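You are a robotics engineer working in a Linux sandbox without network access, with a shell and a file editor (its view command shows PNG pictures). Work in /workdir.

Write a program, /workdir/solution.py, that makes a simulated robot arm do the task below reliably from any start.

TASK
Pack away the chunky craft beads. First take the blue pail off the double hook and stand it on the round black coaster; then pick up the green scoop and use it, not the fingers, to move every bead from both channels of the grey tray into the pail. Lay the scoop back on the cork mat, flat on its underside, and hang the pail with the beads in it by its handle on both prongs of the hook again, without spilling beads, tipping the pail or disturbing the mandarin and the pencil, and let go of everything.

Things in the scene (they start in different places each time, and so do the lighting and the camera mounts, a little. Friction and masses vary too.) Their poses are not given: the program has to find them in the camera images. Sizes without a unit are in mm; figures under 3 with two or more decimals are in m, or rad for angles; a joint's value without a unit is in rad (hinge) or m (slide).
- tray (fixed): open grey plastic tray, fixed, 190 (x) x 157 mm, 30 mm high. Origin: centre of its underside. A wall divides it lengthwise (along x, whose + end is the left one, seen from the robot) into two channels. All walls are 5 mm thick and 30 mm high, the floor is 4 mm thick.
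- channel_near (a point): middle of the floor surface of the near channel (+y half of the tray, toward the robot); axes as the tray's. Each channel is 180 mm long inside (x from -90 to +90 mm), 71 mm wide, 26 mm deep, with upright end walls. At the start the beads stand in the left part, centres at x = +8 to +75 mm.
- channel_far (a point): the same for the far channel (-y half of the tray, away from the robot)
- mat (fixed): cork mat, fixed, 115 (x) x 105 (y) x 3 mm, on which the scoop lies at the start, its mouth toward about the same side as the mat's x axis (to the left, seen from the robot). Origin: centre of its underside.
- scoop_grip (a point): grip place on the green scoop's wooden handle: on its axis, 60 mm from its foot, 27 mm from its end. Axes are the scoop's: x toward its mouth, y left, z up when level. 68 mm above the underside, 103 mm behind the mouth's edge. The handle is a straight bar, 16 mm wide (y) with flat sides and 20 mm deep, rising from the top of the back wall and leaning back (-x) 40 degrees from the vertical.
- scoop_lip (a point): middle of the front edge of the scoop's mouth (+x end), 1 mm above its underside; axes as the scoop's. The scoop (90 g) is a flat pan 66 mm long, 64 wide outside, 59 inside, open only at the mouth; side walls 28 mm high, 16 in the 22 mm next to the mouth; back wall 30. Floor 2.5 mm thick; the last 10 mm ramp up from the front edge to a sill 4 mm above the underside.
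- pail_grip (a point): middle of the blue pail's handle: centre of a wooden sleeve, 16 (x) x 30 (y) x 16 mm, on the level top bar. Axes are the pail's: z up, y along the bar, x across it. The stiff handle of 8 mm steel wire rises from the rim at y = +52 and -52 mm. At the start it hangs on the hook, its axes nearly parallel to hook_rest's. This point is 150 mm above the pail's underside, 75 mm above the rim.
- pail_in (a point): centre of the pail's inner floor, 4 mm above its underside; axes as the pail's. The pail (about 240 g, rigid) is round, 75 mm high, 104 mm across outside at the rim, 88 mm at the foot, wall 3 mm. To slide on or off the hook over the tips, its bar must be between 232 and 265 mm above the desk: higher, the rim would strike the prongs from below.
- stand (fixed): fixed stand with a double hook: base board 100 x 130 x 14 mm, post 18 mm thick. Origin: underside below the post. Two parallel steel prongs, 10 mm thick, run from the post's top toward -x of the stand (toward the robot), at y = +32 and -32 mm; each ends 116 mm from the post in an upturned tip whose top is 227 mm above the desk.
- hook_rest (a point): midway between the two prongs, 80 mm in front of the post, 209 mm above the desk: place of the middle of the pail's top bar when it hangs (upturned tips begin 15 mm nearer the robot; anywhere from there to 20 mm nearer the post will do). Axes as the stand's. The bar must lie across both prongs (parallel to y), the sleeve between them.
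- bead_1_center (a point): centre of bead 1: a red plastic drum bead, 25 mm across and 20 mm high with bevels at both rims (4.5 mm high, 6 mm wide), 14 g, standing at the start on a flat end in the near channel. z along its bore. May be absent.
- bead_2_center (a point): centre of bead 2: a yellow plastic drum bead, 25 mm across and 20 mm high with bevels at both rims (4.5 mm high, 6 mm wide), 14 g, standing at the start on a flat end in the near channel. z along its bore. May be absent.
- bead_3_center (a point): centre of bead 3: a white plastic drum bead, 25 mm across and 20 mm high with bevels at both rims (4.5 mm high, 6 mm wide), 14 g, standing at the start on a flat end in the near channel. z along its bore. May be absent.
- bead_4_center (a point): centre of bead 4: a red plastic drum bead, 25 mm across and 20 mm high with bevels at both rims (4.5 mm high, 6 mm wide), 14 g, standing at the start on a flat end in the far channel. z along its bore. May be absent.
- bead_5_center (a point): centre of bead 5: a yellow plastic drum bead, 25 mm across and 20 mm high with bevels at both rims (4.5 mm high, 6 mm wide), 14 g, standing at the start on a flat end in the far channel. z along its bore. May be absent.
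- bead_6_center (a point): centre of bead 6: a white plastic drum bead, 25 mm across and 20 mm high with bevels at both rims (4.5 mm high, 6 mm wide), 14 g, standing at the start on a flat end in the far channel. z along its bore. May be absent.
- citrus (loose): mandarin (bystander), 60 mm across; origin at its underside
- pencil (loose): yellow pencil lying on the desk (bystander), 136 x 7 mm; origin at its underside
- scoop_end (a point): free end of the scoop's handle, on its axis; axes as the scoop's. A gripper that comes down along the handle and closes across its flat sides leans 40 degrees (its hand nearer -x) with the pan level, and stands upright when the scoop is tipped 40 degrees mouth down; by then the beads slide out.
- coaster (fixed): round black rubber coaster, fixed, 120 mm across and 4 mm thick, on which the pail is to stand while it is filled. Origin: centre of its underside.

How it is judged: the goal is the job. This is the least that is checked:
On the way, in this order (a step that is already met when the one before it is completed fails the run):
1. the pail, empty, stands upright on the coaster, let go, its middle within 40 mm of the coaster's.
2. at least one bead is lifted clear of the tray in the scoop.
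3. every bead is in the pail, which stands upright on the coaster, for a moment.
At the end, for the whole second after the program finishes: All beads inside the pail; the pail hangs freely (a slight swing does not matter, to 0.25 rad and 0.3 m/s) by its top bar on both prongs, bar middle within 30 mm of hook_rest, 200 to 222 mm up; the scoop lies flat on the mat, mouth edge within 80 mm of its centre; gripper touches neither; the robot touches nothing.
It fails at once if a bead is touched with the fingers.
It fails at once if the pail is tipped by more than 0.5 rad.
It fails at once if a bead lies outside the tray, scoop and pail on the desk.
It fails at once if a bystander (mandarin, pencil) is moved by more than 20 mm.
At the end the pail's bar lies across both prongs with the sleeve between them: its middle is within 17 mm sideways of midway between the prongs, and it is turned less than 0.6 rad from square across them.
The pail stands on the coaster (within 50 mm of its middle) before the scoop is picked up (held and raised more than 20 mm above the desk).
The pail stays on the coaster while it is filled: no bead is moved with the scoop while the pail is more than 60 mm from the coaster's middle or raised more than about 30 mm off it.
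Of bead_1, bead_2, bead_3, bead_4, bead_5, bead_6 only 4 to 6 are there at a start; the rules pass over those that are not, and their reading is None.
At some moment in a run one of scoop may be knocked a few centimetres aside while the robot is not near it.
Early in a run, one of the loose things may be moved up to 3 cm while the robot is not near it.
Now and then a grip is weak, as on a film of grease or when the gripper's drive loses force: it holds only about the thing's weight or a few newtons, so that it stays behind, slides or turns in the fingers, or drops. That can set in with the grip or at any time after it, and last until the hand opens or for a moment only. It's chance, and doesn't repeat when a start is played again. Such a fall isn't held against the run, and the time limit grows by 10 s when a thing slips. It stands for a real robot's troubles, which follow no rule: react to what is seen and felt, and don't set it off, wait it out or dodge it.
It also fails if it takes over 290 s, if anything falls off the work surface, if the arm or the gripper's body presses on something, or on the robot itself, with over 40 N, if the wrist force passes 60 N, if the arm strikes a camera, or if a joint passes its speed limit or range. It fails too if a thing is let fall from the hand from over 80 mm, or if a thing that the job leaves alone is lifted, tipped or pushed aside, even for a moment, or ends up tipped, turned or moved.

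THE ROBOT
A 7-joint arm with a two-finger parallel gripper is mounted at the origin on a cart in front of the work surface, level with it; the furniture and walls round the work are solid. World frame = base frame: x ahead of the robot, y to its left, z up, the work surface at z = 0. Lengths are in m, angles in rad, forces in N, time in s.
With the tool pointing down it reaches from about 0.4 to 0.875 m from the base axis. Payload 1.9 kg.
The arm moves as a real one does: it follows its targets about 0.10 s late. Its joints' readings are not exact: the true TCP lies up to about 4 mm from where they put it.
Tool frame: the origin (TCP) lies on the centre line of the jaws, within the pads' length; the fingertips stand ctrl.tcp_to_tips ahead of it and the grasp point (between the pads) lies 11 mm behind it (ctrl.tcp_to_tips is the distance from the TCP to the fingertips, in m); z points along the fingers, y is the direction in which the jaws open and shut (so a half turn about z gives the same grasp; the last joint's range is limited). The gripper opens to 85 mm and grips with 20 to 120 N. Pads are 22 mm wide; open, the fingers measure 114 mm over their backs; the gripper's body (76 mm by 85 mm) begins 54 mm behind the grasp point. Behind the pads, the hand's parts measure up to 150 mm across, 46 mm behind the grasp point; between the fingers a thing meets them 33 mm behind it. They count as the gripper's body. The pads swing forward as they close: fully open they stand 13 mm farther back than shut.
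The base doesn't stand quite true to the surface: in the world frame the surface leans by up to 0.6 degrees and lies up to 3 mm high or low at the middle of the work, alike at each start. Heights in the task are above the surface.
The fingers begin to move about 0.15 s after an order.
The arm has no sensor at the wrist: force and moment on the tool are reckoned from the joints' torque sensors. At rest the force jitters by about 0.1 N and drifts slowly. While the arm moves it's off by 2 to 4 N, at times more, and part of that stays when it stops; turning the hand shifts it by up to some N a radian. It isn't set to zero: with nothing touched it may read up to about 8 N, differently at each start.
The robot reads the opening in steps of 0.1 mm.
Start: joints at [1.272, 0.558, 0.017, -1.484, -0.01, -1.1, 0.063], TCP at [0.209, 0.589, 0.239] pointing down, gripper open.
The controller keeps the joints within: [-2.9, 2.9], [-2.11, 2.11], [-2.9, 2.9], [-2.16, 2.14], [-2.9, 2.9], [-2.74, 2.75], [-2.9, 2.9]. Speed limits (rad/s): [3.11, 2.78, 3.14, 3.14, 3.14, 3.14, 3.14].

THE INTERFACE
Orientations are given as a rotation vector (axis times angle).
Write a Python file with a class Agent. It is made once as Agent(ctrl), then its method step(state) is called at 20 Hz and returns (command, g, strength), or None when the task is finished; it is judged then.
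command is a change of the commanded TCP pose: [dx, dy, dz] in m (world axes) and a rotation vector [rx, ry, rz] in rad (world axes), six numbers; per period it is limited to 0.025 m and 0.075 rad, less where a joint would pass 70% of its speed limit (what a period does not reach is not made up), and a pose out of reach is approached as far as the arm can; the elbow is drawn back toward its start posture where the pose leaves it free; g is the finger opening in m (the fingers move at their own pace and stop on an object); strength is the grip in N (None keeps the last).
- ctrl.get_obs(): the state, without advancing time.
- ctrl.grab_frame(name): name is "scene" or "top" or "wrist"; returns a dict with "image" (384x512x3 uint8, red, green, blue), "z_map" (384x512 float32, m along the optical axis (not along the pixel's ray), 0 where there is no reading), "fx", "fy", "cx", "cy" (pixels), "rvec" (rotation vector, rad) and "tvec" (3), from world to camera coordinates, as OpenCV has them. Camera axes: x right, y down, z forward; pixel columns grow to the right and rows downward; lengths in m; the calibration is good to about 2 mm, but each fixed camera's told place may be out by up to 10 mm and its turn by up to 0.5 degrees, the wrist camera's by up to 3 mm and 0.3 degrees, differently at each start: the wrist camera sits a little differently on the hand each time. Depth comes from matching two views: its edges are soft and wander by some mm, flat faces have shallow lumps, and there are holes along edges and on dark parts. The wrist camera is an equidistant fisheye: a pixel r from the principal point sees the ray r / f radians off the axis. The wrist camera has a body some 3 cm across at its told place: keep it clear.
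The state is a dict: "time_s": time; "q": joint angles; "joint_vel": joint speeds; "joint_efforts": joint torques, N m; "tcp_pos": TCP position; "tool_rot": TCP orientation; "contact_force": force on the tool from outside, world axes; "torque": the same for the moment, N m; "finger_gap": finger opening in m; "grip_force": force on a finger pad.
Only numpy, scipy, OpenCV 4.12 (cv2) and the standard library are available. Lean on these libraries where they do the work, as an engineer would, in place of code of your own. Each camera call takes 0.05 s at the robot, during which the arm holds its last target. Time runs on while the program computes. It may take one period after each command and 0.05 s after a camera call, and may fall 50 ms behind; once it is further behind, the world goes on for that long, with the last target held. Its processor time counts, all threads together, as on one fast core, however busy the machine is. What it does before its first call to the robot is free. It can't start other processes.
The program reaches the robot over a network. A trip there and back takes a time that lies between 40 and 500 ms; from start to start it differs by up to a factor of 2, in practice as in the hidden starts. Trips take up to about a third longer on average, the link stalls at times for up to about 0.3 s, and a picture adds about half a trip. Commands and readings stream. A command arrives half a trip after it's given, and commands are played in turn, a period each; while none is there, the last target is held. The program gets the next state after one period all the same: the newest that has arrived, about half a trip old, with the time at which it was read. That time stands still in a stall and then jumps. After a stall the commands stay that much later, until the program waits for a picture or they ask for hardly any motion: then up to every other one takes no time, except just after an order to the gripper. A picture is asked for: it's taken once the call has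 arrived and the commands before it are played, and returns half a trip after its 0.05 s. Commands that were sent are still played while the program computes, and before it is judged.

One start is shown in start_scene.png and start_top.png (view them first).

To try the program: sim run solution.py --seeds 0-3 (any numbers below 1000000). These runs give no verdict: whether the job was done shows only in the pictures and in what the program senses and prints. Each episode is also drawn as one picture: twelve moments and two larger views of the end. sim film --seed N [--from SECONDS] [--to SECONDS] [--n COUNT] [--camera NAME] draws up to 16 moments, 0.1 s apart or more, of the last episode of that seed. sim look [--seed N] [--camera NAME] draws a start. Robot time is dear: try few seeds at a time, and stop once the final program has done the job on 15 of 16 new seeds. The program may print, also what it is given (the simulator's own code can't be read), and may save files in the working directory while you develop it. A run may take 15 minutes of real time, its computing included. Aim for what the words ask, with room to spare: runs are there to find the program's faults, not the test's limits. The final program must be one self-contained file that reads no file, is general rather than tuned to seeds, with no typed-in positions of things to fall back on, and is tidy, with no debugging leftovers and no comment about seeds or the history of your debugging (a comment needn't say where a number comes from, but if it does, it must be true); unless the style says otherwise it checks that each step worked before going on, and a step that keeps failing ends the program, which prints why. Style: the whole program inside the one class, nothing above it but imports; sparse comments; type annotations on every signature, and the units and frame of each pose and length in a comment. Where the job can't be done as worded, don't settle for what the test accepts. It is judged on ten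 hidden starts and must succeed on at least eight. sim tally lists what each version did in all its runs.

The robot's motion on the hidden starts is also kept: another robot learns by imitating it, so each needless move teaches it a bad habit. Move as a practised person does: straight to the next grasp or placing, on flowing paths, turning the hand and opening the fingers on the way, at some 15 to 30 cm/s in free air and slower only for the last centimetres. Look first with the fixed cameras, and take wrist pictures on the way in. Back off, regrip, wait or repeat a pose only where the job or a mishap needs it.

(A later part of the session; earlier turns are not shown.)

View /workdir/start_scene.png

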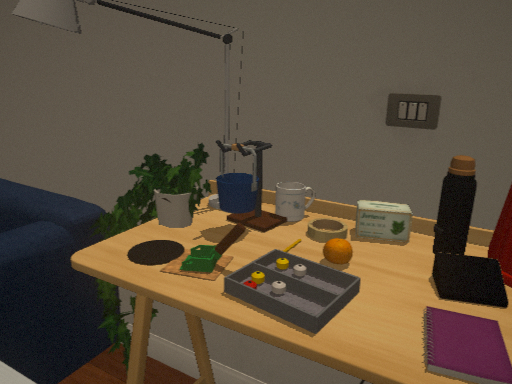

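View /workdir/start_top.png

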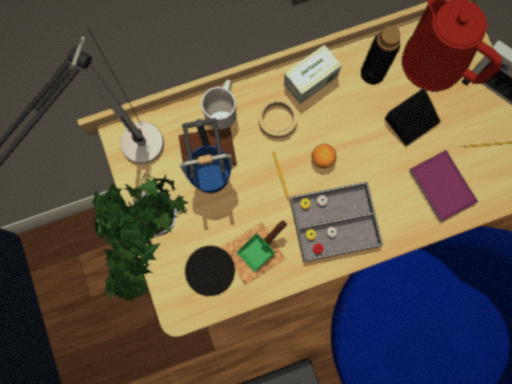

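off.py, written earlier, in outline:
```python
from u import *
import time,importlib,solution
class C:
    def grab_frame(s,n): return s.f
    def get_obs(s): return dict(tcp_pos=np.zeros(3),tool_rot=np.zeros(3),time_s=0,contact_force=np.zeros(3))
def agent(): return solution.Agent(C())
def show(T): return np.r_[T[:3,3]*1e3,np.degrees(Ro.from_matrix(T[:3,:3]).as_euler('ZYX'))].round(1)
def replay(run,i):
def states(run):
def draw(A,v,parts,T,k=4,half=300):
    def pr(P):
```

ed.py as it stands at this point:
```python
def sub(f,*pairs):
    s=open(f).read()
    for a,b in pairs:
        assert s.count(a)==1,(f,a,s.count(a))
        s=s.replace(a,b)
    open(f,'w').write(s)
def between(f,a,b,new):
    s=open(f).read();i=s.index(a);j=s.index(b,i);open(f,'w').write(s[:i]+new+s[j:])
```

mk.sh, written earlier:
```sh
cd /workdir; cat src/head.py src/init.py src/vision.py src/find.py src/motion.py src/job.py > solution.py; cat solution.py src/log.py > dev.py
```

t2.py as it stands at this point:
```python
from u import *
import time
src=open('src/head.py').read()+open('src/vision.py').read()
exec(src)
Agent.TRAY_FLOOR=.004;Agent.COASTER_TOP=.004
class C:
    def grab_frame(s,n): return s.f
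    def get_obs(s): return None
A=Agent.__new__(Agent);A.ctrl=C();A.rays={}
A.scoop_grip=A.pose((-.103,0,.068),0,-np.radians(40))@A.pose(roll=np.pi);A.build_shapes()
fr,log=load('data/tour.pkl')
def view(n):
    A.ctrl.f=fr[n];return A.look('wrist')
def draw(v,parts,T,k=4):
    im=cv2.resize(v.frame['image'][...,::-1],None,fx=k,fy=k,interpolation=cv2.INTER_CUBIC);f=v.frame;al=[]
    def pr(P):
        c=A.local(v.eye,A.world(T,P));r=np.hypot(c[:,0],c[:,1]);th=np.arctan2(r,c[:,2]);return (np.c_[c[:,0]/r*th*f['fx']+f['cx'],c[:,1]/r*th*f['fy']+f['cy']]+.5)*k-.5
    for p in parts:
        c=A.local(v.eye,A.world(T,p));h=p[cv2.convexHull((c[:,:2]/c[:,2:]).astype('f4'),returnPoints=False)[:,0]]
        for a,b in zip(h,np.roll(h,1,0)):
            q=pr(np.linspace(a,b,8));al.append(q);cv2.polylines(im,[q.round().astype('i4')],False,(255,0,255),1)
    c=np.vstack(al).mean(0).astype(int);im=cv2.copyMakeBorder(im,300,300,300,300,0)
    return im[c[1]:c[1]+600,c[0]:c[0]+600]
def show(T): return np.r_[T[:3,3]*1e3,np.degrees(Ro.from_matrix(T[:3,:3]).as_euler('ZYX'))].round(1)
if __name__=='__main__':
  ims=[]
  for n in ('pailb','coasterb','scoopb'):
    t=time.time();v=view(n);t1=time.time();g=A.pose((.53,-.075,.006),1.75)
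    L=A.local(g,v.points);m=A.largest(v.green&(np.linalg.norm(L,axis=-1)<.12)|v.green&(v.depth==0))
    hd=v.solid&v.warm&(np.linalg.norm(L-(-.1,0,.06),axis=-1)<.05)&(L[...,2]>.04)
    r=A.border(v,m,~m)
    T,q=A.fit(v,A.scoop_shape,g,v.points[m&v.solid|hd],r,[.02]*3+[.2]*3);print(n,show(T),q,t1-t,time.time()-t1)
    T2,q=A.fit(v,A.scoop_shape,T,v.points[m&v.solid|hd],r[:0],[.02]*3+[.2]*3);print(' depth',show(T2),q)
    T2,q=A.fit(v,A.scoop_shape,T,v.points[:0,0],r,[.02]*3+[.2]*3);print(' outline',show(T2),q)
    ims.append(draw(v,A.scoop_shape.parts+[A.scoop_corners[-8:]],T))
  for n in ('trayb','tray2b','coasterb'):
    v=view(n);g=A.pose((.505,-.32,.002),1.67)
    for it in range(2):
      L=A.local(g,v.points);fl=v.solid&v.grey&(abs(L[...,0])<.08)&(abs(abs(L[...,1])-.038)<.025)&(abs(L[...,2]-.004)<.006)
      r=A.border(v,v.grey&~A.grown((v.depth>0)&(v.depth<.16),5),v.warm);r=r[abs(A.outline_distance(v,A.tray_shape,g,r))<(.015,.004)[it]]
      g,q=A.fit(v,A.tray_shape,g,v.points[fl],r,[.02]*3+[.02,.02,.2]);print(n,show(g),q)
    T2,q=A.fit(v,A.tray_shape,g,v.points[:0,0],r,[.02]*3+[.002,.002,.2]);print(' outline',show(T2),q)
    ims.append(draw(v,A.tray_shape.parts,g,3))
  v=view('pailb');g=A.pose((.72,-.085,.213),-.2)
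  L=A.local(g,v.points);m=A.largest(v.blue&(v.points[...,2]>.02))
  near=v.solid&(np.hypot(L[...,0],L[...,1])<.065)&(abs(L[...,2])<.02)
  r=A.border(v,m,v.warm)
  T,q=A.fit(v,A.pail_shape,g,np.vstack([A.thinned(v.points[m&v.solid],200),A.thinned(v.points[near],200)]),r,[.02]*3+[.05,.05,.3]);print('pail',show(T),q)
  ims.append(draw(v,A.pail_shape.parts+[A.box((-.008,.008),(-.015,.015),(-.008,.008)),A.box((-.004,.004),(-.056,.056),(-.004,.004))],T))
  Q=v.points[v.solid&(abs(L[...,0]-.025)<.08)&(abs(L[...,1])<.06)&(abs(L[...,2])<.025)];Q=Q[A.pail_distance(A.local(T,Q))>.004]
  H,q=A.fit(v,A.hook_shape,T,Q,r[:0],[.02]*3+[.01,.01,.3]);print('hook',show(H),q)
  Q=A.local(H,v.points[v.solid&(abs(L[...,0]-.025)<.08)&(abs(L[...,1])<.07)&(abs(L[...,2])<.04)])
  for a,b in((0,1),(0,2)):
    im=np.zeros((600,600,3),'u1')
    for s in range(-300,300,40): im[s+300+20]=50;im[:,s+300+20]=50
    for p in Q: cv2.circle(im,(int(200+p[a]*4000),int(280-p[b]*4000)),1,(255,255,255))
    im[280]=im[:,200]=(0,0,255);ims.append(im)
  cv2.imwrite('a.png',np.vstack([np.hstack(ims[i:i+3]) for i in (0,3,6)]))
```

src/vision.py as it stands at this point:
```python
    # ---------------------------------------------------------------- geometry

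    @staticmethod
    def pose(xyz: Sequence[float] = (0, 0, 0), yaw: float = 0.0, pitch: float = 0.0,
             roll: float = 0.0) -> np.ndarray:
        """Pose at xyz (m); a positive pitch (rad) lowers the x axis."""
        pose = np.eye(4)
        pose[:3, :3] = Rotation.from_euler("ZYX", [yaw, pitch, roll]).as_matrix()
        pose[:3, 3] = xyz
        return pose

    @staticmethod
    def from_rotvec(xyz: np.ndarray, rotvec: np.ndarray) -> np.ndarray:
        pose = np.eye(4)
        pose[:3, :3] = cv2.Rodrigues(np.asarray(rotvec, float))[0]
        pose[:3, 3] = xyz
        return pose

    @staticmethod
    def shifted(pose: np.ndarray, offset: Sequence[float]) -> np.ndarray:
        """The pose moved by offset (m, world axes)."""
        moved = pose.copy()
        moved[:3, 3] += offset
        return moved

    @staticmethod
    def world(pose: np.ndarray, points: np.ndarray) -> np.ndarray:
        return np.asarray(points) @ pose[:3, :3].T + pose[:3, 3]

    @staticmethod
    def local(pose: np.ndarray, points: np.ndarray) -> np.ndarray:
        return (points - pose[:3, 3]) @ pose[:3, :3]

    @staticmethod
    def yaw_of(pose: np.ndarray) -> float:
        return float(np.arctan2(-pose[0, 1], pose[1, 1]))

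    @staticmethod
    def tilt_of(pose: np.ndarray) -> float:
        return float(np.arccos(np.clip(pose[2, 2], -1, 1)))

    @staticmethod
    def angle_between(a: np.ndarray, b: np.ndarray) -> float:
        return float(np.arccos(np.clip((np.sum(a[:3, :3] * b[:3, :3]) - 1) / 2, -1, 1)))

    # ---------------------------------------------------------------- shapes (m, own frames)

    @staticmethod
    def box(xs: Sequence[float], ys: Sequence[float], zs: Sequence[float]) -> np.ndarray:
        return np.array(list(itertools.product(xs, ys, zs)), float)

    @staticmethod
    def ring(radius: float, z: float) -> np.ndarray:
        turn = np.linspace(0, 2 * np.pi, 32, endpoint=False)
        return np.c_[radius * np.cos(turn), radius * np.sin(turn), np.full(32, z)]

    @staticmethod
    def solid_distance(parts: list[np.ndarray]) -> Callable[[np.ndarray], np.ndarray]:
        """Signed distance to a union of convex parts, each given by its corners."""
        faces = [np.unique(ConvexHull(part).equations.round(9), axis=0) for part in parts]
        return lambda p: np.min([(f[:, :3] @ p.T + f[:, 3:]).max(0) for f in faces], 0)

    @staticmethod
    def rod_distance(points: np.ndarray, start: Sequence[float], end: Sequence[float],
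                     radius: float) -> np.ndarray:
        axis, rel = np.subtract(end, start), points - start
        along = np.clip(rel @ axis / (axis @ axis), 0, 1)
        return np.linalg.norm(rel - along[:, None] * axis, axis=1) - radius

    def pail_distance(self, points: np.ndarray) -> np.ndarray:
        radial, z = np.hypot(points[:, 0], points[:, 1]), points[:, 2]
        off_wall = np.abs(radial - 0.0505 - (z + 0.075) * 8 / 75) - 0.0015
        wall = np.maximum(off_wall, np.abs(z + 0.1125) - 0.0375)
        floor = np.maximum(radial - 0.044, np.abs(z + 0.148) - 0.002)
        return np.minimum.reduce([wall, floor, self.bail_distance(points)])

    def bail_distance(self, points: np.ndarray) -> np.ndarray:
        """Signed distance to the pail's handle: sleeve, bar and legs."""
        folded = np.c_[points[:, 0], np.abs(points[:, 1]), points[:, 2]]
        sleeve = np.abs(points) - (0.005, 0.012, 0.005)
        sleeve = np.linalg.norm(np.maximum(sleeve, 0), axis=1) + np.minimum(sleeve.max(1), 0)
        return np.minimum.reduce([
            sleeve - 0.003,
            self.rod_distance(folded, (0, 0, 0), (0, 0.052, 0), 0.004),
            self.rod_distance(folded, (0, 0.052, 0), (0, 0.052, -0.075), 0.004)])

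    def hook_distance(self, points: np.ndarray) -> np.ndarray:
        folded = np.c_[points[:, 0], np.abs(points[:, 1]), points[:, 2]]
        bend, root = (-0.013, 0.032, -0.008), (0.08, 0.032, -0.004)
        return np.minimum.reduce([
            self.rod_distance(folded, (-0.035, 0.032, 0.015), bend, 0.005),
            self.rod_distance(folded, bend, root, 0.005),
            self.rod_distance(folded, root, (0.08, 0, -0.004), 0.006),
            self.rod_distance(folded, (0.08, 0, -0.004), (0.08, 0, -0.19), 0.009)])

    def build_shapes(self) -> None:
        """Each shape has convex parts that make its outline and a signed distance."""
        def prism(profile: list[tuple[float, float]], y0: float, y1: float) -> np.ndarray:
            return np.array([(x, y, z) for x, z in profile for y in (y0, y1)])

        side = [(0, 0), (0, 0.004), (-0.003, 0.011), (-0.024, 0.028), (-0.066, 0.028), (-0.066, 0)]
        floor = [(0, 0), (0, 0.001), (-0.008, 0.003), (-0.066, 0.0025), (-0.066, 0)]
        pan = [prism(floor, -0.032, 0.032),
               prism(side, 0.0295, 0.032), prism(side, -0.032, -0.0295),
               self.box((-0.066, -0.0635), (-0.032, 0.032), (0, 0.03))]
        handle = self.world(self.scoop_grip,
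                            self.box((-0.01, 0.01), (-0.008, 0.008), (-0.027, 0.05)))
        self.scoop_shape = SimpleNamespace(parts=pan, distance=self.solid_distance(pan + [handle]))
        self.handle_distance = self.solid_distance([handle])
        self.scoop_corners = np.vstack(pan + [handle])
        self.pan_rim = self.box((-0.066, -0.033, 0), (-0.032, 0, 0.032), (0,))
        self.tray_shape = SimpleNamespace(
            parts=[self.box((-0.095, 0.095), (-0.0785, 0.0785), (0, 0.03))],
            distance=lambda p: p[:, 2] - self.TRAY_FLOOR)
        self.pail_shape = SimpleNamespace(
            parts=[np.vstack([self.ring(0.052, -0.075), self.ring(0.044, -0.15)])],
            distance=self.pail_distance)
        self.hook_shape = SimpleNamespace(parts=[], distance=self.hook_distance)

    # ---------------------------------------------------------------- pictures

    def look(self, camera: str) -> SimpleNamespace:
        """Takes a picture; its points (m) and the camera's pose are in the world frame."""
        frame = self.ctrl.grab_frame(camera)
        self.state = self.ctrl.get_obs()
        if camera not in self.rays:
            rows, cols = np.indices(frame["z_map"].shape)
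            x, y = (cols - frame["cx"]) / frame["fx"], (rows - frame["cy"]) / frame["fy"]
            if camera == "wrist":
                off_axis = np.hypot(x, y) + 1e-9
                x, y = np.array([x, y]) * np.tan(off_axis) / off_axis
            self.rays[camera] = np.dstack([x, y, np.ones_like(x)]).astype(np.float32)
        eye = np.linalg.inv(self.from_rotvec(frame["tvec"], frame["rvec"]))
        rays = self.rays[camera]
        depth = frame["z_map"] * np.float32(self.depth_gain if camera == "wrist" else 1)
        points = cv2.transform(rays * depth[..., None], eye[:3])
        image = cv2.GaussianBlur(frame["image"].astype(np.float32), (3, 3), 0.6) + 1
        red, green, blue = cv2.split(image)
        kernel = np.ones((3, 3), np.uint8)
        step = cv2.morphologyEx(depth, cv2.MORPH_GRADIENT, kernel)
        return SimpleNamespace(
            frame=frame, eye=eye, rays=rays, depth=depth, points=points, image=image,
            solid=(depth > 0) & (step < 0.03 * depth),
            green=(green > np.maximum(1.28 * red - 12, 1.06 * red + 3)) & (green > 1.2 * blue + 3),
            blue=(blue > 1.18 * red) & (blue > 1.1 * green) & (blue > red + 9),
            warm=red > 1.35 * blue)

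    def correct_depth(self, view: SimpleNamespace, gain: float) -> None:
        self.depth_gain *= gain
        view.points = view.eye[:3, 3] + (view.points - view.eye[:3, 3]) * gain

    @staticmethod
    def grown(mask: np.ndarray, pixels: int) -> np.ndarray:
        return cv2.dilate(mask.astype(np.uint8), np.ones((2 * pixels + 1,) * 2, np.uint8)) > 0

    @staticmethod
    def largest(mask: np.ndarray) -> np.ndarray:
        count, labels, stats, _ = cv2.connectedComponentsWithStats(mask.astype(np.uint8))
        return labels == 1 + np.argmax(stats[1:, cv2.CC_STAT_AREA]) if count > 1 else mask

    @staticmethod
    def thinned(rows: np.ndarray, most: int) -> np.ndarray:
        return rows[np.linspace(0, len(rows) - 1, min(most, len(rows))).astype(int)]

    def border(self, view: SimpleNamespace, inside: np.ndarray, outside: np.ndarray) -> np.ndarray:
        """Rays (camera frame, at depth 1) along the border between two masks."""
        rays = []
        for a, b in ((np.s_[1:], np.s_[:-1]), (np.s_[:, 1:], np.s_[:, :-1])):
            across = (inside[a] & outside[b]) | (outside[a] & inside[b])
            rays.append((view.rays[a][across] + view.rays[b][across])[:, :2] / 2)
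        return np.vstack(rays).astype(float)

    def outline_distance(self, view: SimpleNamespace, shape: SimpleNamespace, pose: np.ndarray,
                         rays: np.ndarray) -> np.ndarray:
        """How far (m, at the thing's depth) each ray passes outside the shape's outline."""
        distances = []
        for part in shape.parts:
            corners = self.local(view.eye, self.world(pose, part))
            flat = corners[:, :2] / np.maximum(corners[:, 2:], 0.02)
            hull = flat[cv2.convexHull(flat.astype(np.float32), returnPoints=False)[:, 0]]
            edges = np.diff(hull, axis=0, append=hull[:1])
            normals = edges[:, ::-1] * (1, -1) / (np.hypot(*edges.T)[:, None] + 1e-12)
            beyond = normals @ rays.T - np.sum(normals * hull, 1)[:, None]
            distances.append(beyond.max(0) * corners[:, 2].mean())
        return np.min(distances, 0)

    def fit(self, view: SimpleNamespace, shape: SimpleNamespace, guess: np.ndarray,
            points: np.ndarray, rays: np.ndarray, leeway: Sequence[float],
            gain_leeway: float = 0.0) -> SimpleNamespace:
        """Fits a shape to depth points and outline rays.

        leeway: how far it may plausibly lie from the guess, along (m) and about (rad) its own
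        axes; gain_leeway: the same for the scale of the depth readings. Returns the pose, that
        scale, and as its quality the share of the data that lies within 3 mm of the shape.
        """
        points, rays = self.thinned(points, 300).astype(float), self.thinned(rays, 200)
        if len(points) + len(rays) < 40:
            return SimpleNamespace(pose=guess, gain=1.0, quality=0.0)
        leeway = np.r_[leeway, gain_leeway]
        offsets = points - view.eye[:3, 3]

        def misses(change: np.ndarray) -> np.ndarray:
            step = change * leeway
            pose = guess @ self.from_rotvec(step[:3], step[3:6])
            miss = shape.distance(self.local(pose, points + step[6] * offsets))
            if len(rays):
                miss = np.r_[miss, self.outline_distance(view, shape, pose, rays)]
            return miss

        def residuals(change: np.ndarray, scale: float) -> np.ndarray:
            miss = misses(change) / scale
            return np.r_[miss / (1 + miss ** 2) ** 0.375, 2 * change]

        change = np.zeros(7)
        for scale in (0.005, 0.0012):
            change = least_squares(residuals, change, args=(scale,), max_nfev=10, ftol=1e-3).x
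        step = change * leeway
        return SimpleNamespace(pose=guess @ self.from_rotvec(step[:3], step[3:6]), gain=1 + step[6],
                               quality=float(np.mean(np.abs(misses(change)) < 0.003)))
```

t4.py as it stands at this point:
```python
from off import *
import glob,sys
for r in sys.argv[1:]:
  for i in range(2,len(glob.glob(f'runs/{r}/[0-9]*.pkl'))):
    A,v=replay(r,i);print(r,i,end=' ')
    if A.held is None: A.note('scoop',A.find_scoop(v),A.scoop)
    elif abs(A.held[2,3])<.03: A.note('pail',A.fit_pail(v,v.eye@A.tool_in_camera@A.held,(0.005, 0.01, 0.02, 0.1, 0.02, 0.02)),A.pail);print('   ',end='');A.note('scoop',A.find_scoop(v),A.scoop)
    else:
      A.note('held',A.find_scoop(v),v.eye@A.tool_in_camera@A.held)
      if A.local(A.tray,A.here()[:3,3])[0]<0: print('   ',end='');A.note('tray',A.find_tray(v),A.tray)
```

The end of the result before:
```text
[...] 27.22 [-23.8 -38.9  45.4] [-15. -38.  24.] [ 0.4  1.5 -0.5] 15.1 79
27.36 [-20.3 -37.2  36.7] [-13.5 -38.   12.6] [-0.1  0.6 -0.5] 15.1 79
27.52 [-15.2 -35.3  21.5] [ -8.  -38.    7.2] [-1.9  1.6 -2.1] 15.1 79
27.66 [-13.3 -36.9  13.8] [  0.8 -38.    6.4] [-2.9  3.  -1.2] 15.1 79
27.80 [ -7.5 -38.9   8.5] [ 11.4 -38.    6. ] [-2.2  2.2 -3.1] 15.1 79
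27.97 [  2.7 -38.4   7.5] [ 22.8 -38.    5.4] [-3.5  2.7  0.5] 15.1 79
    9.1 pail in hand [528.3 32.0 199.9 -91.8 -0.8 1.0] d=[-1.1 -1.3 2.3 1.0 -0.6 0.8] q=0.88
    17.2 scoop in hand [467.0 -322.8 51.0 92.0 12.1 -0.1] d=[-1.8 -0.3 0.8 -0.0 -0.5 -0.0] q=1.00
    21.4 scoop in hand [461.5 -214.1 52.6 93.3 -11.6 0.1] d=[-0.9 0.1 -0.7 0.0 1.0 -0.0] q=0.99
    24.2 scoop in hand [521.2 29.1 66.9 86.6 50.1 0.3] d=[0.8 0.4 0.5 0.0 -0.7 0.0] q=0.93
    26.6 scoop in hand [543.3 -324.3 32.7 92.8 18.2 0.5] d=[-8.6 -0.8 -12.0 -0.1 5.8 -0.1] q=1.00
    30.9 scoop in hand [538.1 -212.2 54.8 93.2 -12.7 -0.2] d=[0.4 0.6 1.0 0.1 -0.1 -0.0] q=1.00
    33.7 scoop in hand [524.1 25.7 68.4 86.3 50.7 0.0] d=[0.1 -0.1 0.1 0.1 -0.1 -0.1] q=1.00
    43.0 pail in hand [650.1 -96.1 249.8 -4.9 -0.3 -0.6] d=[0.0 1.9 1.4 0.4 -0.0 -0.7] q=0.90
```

```bash
cd /workdir; cat > t7.py <<'E'
from off import *
np.random.seed(0)
for r,i in (('007',8),('011',5),('007',5),('009',8),('007',6)):
    A,v=replay(r,i);v.tcp=v.eye@A.tool_in_camera;T=v.tcp@A.held
    for k in range(3):T=A.fit_scoop(v,T,A.HELD_LEEWAY).pose
    out=[];t=time.time()
    for k in range(7):
        G=T@A.pose((-.1,0,.07))@A.pose((np.random.randn()*.004,0,np.random.randn()*.004),pitch=np.random.randn()*.06)@A.pose((.1,0,-.07))
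        f=A.fit_scoop(v,G,A.HELD_LEEWAY);s=show(np.linalg.inv(T)@f.pose);out.append(f"({s[0]},{s[2]},{s[4]} q{f.quality:.2f})")
    print(r,i,*out,round((time.time()-t)/7,3))
E
OMP_NUM_THREADS=1 python3 t7.py
```

```text
007 8 (1.4,-2.5,0.3 q1.00) (0.0,-0.0,0.2 q1.00) (0.0,-0.0,0.0 q1.00) (1.4,-2.5,0.3 q1.00) (1.4,-2.5,0.3 q1.00) (1.4,-2.5,0.2 q1.00) (0.0,0.0,-0.1 q1.00) 0.064
011 5 (-1.3,2.5,-0.3 q1.00) (0.0,-0.0,0.0 q1.00) (-0.0,-0.0,0.0 q1.00) (-1.4,2.5,-0.3 q1.00) (-0.0,0.0,-0.0 q1.00) (-1.3,2.5,-0.3 q1.00) (-1.4,2.6,-0.3 q1.00) 0.07
007 5 (-1.1,2.6,-0.5 q1.00) (-1.1,2.5,-0.4 q1.00) (-1.1,2.6,-0.5 q1.00) (-1.1,2.5,-0.5 q1.00) (-1.1,2.5,-0.5 q1.00) (0.0,0.0,-0.0 q1.00) (-1.1,2.5,-0.5 q1.00) 0.064
009 8 (-1.3,2.6,-0.4 q1.00) (-1.3,2.6,-0.4 q1.00) (-1.3,2.6,-0.4 q1.00) (-1.3,2.6,-0.3 q1.00) (0.0,0.0,-0.0 q1.00) (-1.3,2.6,-0.4 q1.00) (-1.3,2.6,-0.4 q1.00) 0.054
007 6 (-0.1,3.0,-1.2 q0.93) (-0.1,-0.1,0.1 q0.94) (-0.1,3.1,-1.3 q0.93) (-0.0,-0.0,0.0 q0.94) (-0.1,3.1,-1.3 q0.93) (0.0,3.2,-1.4 q0.93) (-0.0,3.1,-1.4 q0.93) 0.055
```

```bash
cd /workdir; python3 - <<'E'
from ed import *
sub('src/vision.py',
('''        self.scoop_shape = SimpleNamespace(parts=pan, distance=self.solid_distance(pan + [handle]))
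''','''        # For the depth points the floor is made thick, lest they be fitted to its underside
        thick = np.vstack([pan[0], pan[0] - (0, 0, 0.01)])
        self.scoop_shape = SimpleNamespace(
            parts=pan, distance=self.solid_distance([thick, *pan[1:], handle]))
'''),
("np.abs(z + 0.148) - 0.002)","z + 0.146)"),("np.maximum(radial - 0.044,","np.maximum(radial - 0.042,"))
E
sh mk.sh; export OMP_NUM_THREADS=1; python3 t7.py; cat > t8.py <<'E'
from off import *
import glob,sys
for r in sys.argv[1:]:
  out=[]
  for i in range(2,len(glob.glob(f'runs/{r}/[0-9]*.pkl'))):
    A,v=replay(r,i);v.tcp=v.eye@A.tool_in_camera
    if i==2:
      f=A.find_pail(v);s=show(f.pose);A.pail=f.pose;A.correct_depth(v,f.gain);h=A.find_hook(v);out.append(f"first q{f.quality:.2f} g{f.gain:.3f} z{s[2]} yaw{s[3]} hook z{show(h.pose)[2]} yaw{show(h.pose)[3]}")
    elif A.held is not None and abs(A.held[2,3])<.03:
      f=A.fit_pail(v,v.tcp@A.held,(0.005, 0.01, 0.02, 0.1, 0.02, 0.02));out.append(f"H q{f.quality:.2f} {show(np.linalg.inv(v.tcp@A.held)@f.pose)[:3]}")
    elif A.held is None and np.linalg.norm((v.tcp-A.pail)[:2,3])<.03:
      f=A.find_pail(v);out.append(f"L q{f.quality:.2f} z{show(f.pose)[2]}")
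    elif i==4:
      f=A.fit_pail(v, A.pail, (0.02, 0.02, 0.005, 0.03, 0.03, 0));out.append(f"S q{f.quality:.2f} {show(np.linalg.inv(A.pail)@f.pose)[:3]}")
  print(r,f'{A.depth_gain:.3f}',' | '.join(out))
E
python3 t8.py 002 003 004 005 006 007 008 009 010 011 012 013
```

```text
007 8 (0.5,-0.6,1.6 q0.89) (0.1,-0.0,-0.0 q0.89) (0.2,-0.2,0.4 q0.88) (1.0,-1.3,3.3 q0.88) (0.5,-0.6,1.5 q0.89) (0.0,-0.0,-0.0 q0.89) (0.1,0.0,-0.1 q0.88) 0.089
011 5 (-6.6,11.3,3.3 q0.93) (0.0,-0.0,0.0 q1.00) (-0.0,-0.0,0.0 q1.00) (0.0,0.0,0.0 q1.00) (-0.0,0.0,-0.0 q1.00) (0.0,-0.0,0.0 q1.00) (0.0,0.0,-0.0 q1.00) 0.06
007 5 (-7.0,13.1,-2.1 q0.92) (-0.0,-0.0,0.0 q1.00) (-0.0,0.0,-0.0 q1.00) (0.0,0.0,-0.0 q1.00) (0.0,0.0,-0.0 q1.00) (0.0,-0.0,-0.0 q1.00) (0.0,0.0,-0.0 q1.00) 0.052
009 8 (-0.0,0.0,-0.0 q1.00) (0.0,0.0,-0.0 q1.00) (0.0,-0.0,-0.0 q1.00) (0.0,-0.0,0.0 q1.00) (0.0,0.0,-0.0 q1.00) (0.0,0.0,-0.0 q1.00) (-7.2,13.1,-1.9 q0.92) 0.056
007 6 (-0.0,-0.0,0.0 q0.94) (-0.1,-0.1,0.1 q0.94) (-0.0,-0.0,0.0 q0.94) (-0.0,-0.0,0.0 q0.94) (-2.0,15.8,-6.3 q0.85) (-1.8,16.2,-6.7 q0.85) (-1.3,16.4,-7.1 q0.85) 0.07
002 1.011 first q0.84 g1.012 z205.6 yaw-9.8 hook z207.3 yaw-12.4 | H q0.85 [-0.6  0.2  2.6] | S q1.00 [-2.5  1.9  0.4] | L q0.95 z155.2 | H q0.86 [ 0.1 -0.3  1.4] | L q0.81 z205.4
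003 1.009 first q0.85 g1.006 z204.3 yaw-5.9 hook z206.4 yaw-6.8 | H q0.88 [0.6 0.2 2.1] | S q1.00 [-1.4  4.4  0.5] | L q0.96 z152.9 | H q0.91 [-0.5 -0.2  0.6] | L q0.85 z203.9
004 1.022 first q0.90 g1.012 z204.5 yaw-1.7 hook z206.6 yaw1.5 | H q0.91 [1.3 0.8 2.8] | S q1.00 [-2.5  0.   1.1]
005 1.019 first q0.93 g1.018 z205.8 yaw-9.4 hook z207.2 yaw-12.6 | H q0.87 [-0.2 -1.5  2.2] | S q1.00 [-1.6 -0.4  1.3] | L q0.98 z155.3 | H q0.88 [ 0.6 -1.   1.2] | L q0.83 z205.8
006 1.004 first q0.85 g1.001 z206.0 yaw-6.7 hook z207.4 yaw-1.5 | H q0.94 [ 1.2 -0.1  2.2] | S q1.00 [-0.4 -2.   0.3] | L q0.97 z154.7 | H q0.93 [0.8 0.5 1.3] | L q0.83 z204.9
007 1.012 first q0.85 g1.012 z201.9 yaw-4.4 hook z203.6 yaw-4.8 | H q0.88 [-1.1 -1.3  2.3] | S q1.00 [-3.5  1.8 -1.4] | L q0.98 z150.8 | H q0.90 [0.  1.9 1.4] | L q0.82 z201.5
008 1.005 first q0.84 g1.008 z206.0 yaw0.2 hook z208.1 yaw-1.7 | H q0.87 [ 0.8 -1.1  1.7] | S q0.99 [ 1.1 -2.2 -0.1] | L q0.97 z156.1 | H q0.90 [1.1 0.3 1.1] | L q0.84 z206.7
009 1.006 first q0.82 g1.010 z200.7 yaw-6.3 hook z203.6 yaw-3.3 | H q0.86 [-0.5 -1.6  2.8] | S q1.00 [-7.4 -0.9  0.1] | L q0.87 z150.8 | L q0.91 z150.9 | H q0.82 [-0.5 -0.2  3. ] | L q0.84 z203.1
010 1.005 first q0.85 g1.008 z204.7 yaw-2.5 hook z207.0 yaw2.8 | H q0.92 [ 0.9 -0.1  2. ] | S q1.00 [ 1.2  0.3 -0.8] | L q0.97 z154.3 | L q0.98 z153.9 | H q0.90 [-0.9  1.1  1.6] | L q0.82 z204.8
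011 1.013 first q0.89 g1.012 z205.7 yaw-10.8 hook z207.6 yaw-11.7 | H q0.87 [0.4 2.5 2. ] | S q1.00 [-1.4  1.6  1. ] | L q0.98 z154.3 | L q0.98 z154.1 | H q0.85 [ 0.6 -0.7  2.1] | L q0.83 z205.3
012 1.010 first q0.88 g1.010 z203.4 yaw-4.5 hook z204.5 yaw-9.2 | H q0.91 [-0.1 -2.4  1.8] | S q1.00 [ 0.5 -1.9  1.2] | L q0.95 z152.0 | H q0.90 [-0.2 -2.   2. ] | L q0.82 z203.5
013 1.010 first q0.87 g1.010 z203.5 yaw-0.0 hook z205.9 yaw4.0 | H q0.85 [ 0.8 -2.5  2.1] | S q1.00 [-4.6  3.3 -0.1] | L q0.95 z151.9 | L q0.96 z152.3 | H q0.86 [-0.3  0.   1.8] | L q0.80 z203.8
```

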